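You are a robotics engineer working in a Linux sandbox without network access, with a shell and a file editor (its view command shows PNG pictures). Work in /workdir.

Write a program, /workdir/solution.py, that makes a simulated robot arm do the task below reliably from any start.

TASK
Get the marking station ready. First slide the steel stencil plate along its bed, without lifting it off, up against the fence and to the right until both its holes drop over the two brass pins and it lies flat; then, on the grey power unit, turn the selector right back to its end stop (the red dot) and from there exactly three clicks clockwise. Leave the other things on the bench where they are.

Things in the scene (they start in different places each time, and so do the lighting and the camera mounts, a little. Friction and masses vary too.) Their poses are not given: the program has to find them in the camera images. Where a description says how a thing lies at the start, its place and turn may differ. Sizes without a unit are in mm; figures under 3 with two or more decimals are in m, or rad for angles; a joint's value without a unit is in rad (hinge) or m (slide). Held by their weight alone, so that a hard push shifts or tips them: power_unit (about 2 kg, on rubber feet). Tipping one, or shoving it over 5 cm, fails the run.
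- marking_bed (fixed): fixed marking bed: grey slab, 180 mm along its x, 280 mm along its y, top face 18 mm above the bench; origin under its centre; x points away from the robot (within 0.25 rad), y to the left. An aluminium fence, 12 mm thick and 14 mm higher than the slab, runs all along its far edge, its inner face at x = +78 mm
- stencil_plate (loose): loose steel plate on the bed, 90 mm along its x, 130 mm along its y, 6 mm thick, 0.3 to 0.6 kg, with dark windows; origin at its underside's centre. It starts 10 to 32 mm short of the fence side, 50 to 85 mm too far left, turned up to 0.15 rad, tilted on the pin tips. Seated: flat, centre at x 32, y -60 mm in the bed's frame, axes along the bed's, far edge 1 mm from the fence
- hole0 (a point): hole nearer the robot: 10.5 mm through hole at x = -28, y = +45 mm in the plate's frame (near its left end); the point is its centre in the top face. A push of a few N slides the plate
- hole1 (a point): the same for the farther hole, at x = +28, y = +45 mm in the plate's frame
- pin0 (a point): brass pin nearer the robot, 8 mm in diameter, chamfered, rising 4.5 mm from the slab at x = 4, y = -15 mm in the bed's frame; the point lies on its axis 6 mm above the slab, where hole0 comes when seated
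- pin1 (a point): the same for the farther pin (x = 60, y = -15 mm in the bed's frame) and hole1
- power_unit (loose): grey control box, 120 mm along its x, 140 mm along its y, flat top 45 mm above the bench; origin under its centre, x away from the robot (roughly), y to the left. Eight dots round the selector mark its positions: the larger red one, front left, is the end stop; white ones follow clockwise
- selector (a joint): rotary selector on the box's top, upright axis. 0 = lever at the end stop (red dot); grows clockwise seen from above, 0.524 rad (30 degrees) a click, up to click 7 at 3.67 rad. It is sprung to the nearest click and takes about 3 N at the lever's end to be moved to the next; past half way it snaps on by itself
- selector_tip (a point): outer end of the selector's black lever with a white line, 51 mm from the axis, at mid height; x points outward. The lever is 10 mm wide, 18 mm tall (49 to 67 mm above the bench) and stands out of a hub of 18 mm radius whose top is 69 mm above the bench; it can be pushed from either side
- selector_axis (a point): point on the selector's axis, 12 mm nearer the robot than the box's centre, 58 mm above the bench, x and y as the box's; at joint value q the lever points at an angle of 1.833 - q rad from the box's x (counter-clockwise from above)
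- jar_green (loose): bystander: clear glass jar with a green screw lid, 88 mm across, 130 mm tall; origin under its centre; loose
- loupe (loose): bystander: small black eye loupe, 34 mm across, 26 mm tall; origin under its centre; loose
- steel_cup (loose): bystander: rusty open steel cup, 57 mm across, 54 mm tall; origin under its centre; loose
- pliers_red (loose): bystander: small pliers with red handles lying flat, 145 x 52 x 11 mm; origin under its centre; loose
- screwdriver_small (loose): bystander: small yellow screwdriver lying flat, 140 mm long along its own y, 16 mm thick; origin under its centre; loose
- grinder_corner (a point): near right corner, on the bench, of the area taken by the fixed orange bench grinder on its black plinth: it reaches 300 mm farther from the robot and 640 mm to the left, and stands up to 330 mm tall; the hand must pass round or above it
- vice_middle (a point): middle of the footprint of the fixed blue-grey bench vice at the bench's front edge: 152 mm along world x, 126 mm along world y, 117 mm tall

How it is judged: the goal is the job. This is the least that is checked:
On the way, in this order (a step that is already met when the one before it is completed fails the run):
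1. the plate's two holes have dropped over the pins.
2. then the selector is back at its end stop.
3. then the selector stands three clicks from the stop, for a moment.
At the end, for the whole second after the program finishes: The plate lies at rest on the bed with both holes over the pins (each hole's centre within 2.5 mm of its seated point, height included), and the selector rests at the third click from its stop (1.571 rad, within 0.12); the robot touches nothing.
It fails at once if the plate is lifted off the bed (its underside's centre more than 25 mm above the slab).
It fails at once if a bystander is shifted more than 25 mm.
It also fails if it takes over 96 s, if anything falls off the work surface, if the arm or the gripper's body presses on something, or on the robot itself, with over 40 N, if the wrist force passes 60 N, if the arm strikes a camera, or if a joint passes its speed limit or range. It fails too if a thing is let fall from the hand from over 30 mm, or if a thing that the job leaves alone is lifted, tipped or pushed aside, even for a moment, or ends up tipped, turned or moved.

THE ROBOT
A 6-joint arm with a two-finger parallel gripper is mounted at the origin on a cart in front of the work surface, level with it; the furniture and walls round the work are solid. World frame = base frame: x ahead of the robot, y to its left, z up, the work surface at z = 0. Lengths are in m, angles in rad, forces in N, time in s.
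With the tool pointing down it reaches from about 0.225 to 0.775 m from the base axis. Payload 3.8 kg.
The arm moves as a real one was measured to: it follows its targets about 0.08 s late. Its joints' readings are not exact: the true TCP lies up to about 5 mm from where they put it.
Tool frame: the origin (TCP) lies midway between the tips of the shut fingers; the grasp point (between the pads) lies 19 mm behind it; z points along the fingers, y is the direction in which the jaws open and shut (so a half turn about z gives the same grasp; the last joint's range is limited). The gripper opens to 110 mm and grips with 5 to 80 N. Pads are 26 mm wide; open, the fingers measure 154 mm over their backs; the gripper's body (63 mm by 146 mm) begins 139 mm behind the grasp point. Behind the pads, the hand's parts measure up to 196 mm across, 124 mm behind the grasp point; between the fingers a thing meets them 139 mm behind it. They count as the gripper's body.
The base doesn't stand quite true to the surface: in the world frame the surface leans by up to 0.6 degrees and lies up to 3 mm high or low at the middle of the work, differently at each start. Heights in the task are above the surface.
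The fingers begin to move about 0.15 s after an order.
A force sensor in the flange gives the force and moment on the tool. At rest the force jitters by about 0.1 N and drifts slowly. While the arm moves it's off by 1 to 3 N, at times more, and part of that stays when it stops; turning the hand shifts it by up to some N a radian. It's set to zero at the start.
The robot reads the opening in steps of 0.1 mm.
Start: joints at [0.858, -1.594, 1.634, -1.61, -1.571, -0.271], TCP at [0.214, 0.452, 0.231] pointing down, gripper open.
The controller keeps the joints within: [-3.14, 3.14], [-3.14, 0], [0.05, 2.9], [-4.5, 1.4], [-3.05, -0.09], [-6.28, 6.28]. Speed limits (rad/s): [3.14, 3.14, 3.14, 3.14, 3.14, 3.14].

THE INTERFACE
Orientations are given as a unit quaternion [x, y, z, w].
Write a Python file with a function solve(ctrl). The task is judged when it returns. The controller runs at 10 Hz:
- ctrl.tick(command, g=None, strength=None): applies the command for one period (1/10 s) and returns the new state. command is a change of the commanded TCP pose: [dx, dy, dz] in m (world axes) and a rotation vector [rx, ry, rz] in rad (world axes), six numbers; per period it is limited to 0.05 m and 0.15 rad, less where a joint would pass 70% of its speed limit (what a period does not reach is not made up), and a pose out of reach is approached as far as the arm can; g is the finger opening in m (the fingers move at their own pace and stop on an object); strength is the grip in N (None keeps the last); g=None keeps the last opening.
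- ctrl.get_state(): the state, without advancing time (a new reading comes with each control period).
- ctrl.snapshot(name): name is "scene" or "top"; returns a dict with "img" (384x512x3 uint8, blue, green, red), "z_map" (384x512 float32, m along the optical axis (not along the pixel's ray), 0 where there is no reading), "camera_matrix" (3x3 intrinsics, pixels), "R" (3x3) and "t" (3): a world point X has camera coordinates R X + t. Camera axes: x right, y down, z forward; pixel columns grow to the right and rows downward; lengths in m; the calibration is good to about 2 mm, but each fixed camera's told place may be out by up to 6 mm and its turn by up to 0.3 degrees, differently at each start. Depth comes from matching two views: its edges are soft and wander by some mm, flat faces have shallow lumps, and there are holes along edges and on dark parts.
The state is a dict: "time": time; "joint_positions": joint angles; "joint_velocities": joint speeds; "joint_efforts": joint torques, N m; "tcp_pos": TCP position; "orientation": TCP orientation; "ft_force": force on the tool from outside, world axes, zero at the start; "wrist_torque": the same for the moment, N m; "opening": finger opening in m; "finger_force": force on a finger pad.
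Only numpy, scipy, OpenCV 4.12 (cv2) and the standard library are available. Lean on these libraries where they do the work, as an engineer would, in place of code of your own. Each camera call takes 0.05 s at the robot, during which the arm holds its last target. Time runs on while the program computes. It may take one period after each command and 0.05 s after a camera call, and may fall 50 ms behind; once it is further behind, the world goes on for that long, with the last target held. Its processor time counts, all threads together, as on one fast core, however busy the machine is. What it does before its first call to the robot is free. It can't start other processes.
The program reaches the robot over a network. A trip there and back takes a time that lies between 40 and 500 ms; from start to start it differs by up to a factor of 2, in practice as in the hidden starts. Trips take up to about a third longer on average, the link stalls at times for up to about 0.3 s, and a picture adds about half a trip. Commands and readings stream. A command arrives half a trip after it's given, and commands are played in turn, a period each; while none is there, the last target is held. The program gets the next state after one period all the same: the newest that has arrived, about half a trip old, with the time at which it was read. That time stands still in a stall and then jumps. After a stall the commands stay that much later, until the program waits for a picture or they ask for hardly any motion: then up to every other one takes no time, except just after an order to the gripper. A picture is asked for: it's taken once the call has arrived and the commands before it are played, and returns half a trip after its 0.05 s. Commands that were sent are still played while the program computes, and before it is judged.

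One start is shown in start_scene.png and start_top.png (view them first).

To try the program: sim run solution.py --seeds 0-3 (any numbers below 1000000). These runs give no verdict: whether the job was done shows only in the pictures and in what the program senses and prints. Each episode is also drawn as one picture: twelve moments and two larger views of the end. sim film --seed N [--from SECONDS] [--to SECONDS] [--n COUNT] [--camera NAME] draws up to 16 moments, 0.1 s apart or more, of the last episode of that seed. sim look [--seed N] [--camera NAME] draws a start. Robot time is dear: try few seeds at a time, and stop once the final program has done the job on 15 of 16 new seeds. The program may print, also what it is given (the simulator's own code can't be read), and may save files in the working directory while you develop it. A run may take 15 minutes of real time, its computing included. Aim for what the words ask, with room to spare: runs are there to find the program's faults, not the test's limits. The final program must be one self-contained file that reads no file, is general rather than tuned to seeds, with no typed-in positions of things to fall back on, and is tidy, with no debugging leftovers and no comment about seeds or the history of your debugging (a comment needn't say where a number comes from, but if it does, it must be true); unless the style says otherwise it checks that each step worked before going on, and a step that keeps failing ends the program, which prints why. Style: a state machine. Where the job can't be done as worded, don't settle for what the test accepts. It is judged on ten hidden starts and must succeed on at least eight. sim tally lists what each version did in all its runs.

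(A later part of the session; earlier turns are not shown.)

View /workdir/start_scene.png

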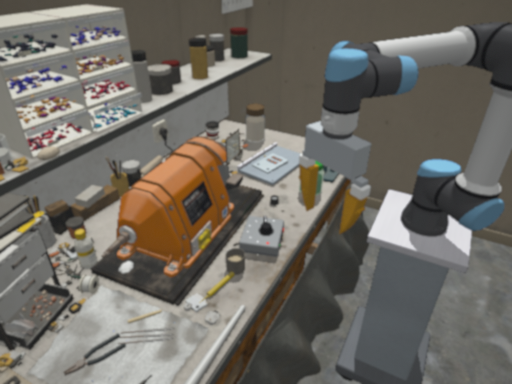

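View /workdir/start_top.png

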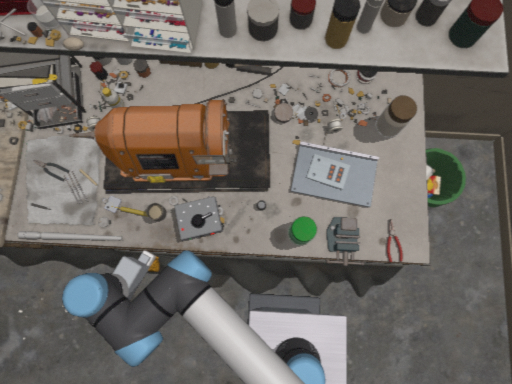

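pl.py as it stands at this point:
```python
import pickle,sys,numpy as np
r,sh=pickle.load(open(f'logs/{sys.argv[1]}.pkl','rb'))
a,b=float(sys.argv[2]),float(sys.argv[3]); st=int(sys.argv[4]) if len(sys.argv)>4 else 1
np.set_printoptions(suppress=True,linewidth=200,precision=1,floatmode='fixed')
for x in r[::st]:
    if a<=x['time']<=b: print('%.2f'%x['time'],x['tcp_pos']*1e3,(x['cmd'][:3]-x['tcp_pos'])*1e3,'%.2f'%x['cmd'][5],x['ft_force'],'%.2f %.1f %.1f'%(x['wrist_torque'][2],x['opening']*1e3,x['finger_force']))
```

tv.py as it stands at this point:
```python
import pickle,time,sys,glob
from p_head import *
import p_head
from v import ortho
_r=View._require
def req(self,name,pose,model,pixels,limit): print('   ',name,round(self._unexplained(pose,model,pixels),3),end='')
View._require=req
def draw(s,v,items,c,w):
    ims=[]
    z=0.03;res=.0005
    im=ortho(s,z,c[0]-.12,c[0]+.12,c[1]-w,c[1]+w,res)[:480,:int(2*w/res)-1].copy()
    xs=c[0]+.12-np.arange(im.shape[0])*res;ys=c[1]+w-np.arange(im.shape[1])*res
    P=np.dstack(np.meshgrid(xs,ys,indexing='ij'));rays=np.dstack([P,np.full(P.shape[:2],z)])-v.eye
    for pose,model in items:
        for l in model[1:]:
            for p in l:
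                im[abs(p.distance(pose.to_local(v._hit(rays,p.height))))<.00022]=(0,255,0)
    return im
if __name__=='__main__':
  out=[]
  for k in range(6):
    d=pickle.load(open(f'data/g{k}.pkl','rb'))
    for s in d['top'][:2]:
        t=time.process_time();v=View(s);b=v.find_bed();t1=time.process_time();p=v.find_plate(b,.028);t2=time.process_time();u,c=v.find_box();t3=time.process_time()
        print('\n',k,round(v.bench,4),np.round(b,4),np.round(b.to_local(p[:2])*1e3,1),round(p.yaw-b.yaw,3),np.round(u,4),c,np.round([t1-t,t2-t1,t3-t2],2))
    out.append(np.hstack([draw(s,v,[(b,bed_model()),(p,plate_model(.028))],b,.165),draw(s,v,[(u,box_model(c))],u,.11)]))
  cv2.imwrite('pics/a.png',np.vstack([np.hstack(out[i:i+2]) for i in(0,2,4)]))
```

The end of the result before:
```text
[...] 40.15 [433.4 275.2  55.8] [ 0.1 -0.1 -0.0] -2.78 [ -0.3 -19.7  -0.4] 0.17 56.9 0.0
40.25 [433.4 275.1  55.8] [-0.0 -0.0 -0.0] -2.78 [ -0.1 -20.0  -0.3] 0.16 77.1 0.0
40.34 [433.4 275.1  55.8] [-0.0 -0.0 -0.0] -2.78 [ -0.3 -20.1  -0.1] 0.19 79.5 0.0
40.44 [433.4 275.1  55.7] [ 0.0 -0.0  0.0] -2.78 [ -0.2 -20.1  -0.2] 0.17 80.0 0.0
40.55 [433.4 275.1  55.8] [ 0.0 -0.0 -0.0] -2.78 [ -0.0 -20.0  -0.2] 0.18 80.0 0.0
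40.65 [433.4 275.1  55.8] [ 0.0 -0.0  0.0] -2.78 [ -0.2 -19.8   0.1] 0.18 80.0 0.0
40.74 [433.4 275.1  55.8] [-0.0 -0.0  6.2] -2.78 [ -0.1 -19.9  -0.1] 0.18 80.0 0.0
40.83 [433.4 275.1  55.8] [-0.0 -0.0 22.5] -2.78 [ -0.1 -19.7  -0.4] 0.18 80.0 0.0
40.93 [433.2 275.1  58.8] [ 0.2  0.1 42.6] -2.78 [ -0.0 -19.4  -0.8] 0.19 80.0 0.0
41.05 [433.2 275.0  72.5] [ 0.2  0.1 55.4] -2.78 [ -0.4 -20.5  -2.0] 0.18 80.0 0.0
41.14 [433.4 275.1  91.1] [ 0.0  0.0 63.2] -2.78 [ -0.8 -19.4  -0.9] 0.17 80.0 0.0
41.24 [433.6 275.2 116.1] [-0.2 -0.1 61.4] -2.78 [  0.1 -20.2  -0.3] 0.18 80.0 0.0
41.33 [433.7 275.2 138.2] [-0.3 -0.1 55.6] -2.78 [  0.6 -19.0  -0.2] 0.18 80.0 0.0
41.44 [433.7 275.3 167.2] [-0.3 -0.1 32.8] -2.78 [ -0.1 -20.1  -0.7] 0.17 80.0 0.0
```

View /workdir/pics/film_7_0.png

```bash
cd /workdir; python3 pl.py 0 19.5 23.7 2; cat > sh.py <<'E'
import sys,pickle
from tv import *
out=[]
for k in sys.argv[1:]:
    r,sh=pickle.load(open(f'logs/{k}.pkl','rb'));s=sh[0][2];v=View(s);b=v.find_bed();u,c=v.find_box();row=[]
    for _,n,s in ([sh[0],sh[-1]] if len(sh)<3 else [sh[0],sh[1],sh[-1]]):
        row.append(np.hstack([ortho(s,.025,b[0]-.12,b[0]+.12,b[1]-.17,b[1]+.17,.0008)[:298,:420],ortho(s,.045,u[0]-.12,u[0]+.12,u[1]-.1,u[1]+.1,.0008)[:298,:245]]))
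    out.append(np.hstack(row))
cv2.imwrite('pics/a.png',np.vstack(out))
E
python3 sh.py 0
```

View /workdir/pics/a.png

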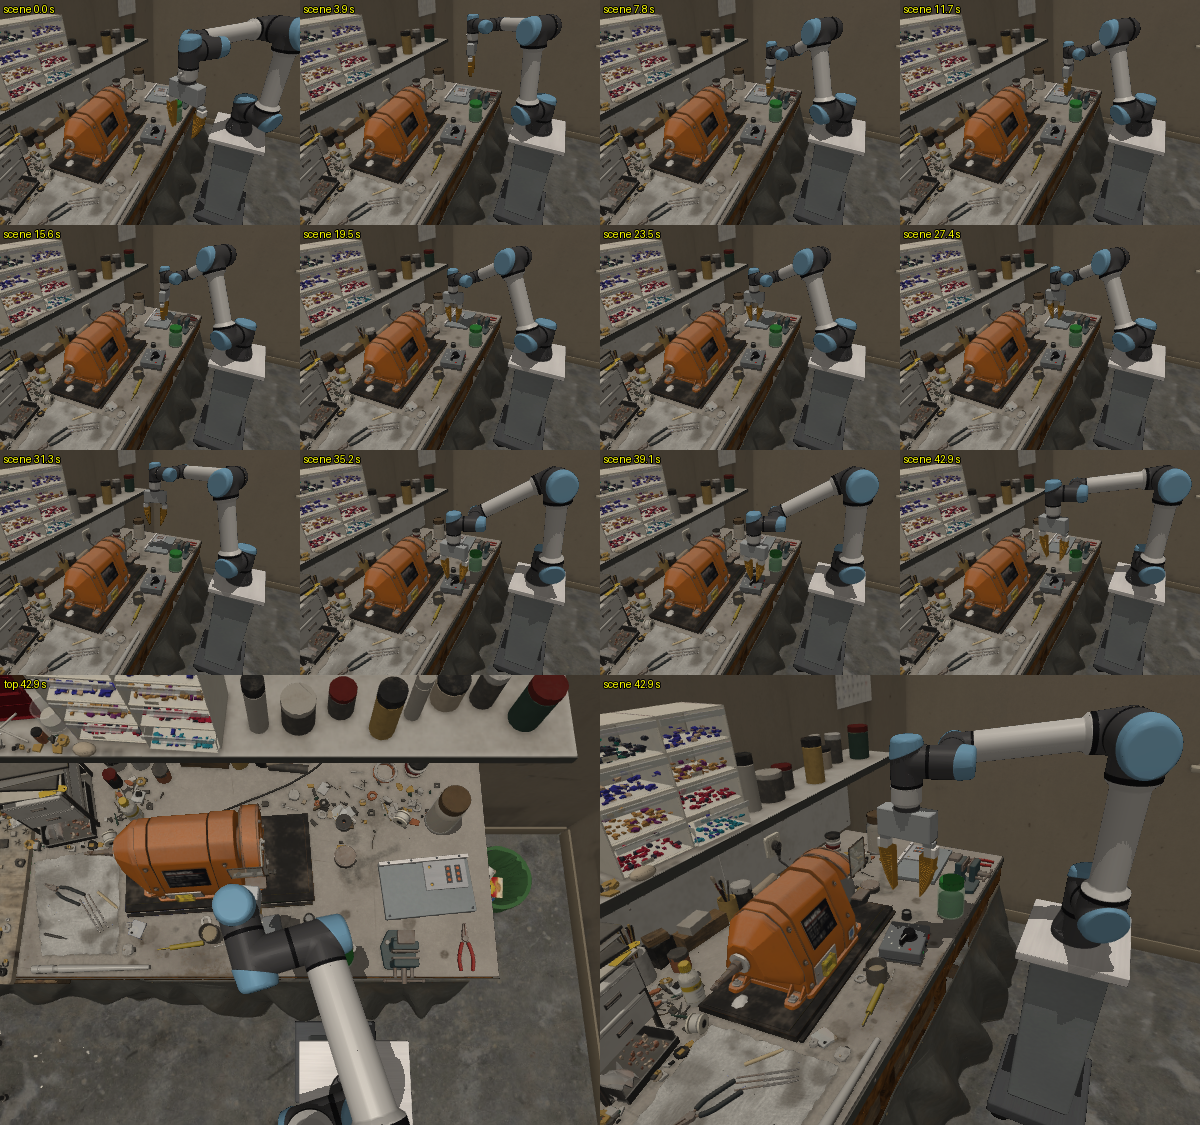

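```text
19.50 [ 632.7 -147.3   23.1] [ 0.0 -0.0 -1.3] -2.60 [  1.5 -19.3   0.2] 0.18 45.0 0.0
19.71 [ 632.7 -147.3   21.9] [-0.0 -0.0 -1.2] -2.60 [  1.4 -19.2   0.7] 0.18 45.0 0.0
19.88 [ 632.7 -147.3   20.8] [ 0.0 -0.0 -1.4] -2.60 [  1.4 -19.2   0.3] 0.19 45.0 0.0
20.11 [ 632.7 -147.3   19.5] [-0.0 -0.0 -1.2] -2.60 [  1.9 -19.5   0.4] 0.19 45.0 0.0
20.30 [ 632.8 -147.3   18.6] [-0.1  0.0 -1.5] -2.60 [ -0.2 -18.7   5.8] 0.18 45.0 2.6
20.50 [ 632.9 -147.4   18.2] [-0.2  0.1  0.4] -2.60 [ -2.4 -17.8  11.8] 0.17 45.0 5.9
20.70 [ 632.9 -147.4   18.8] [-0.1  0.0 -0.2] -2.60 [  0.9 -18.9   2.3] 0.18 45.0 1.2
20.89 [ 632.8 -147.3   18.9] [-0.1  0.0  1.7] -2.60 [  1.2 -19.5   1.4] 0.17 45.0 0.9
21.11 [ 632.7 -147.3   20.6] [-0.1  0.0 -0.0] -2.60 [  1.6 -19.6   0.2] 0.18 45.0 0.0
21.31 [ 632.7 -147.5   20.6] [ 0.3 -1.8 -0.0] -2.60 [  1.1 -19.2  -0.4] 0.17 45.0 0.0
21.50 [ 632.9 -149.2   20.6] [ 0.3 -2.1 -0.0] -2.60 [  1.4 -19.0  -0.4] 0.18 45.0 0.0
21.70 [ 633.2 -151.2   20.6] [ 0.3 -2.1  0.0] -2.60 [  1.3 -19.3  -0.4] 0.17 45.0 0.0
21.89 [ 633.5 -153.1   20.6] [ 0.3 -2.2 -0.0] -2.60 [  1.4 -19.2  -0.3] 0.17 45.0 0.0
22.09 [ 633.7 -155.0   20.6] [ 0.3 -2.2  0.0] -2.60 [  1.4 -19.0   0.2] 0.18 45.0 0.0
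22.15 [ 633.8 -155.6   20.6] [ 0.5 -3.6  0.0] -2.60 [  1.2 -18.9  -0.3] 0.18 45.0 0.0
22.49 [ 634.2 -158.4   20.6] [ 0.4 -2.8  0.0] -2.60 [  1.4 -18.1  -0.1] 0.19 45.0 0.3
22.69 [ 634.4 -160.1   20.5] [ 0.4 -3.1  0.0] -2.60 [  1.0 -17.8   0.1] 0.19 45.0 0.7
22.90 [ 634.7 -162.2   20.5] [ 0.4 -3.0  0.1] -2.60 [  1.0 -17.4   0.2] 0.18 45.0 0.7
23.10 [ 634.9 -164.1   20.5] [ 0.4 -3.0  0.1] -2.60 [  0.7 -17.6   0.3] 0.18 45.0 0.7
23.30 [ 635.2 -166.1   20.5] [ 0.5 -3.0  0.1] -2.60 [  0.7 -17.4   0.4] 0.17 45.0 0.8
23.51 [ 635.5 -168.2   20.5] [ 0.5 -2.9  0.1] -2.60 [  0.6 -17.3   0.4] 0.17 45.0 0.8
23.70 [ 635.8 -170.1   20.5] [ 0.4 -3.0  0.0] -2.60 [  0.5 -17.8   1.0] 0.17 45.0 0.8
    bed 0.169    power unit 0.162
```

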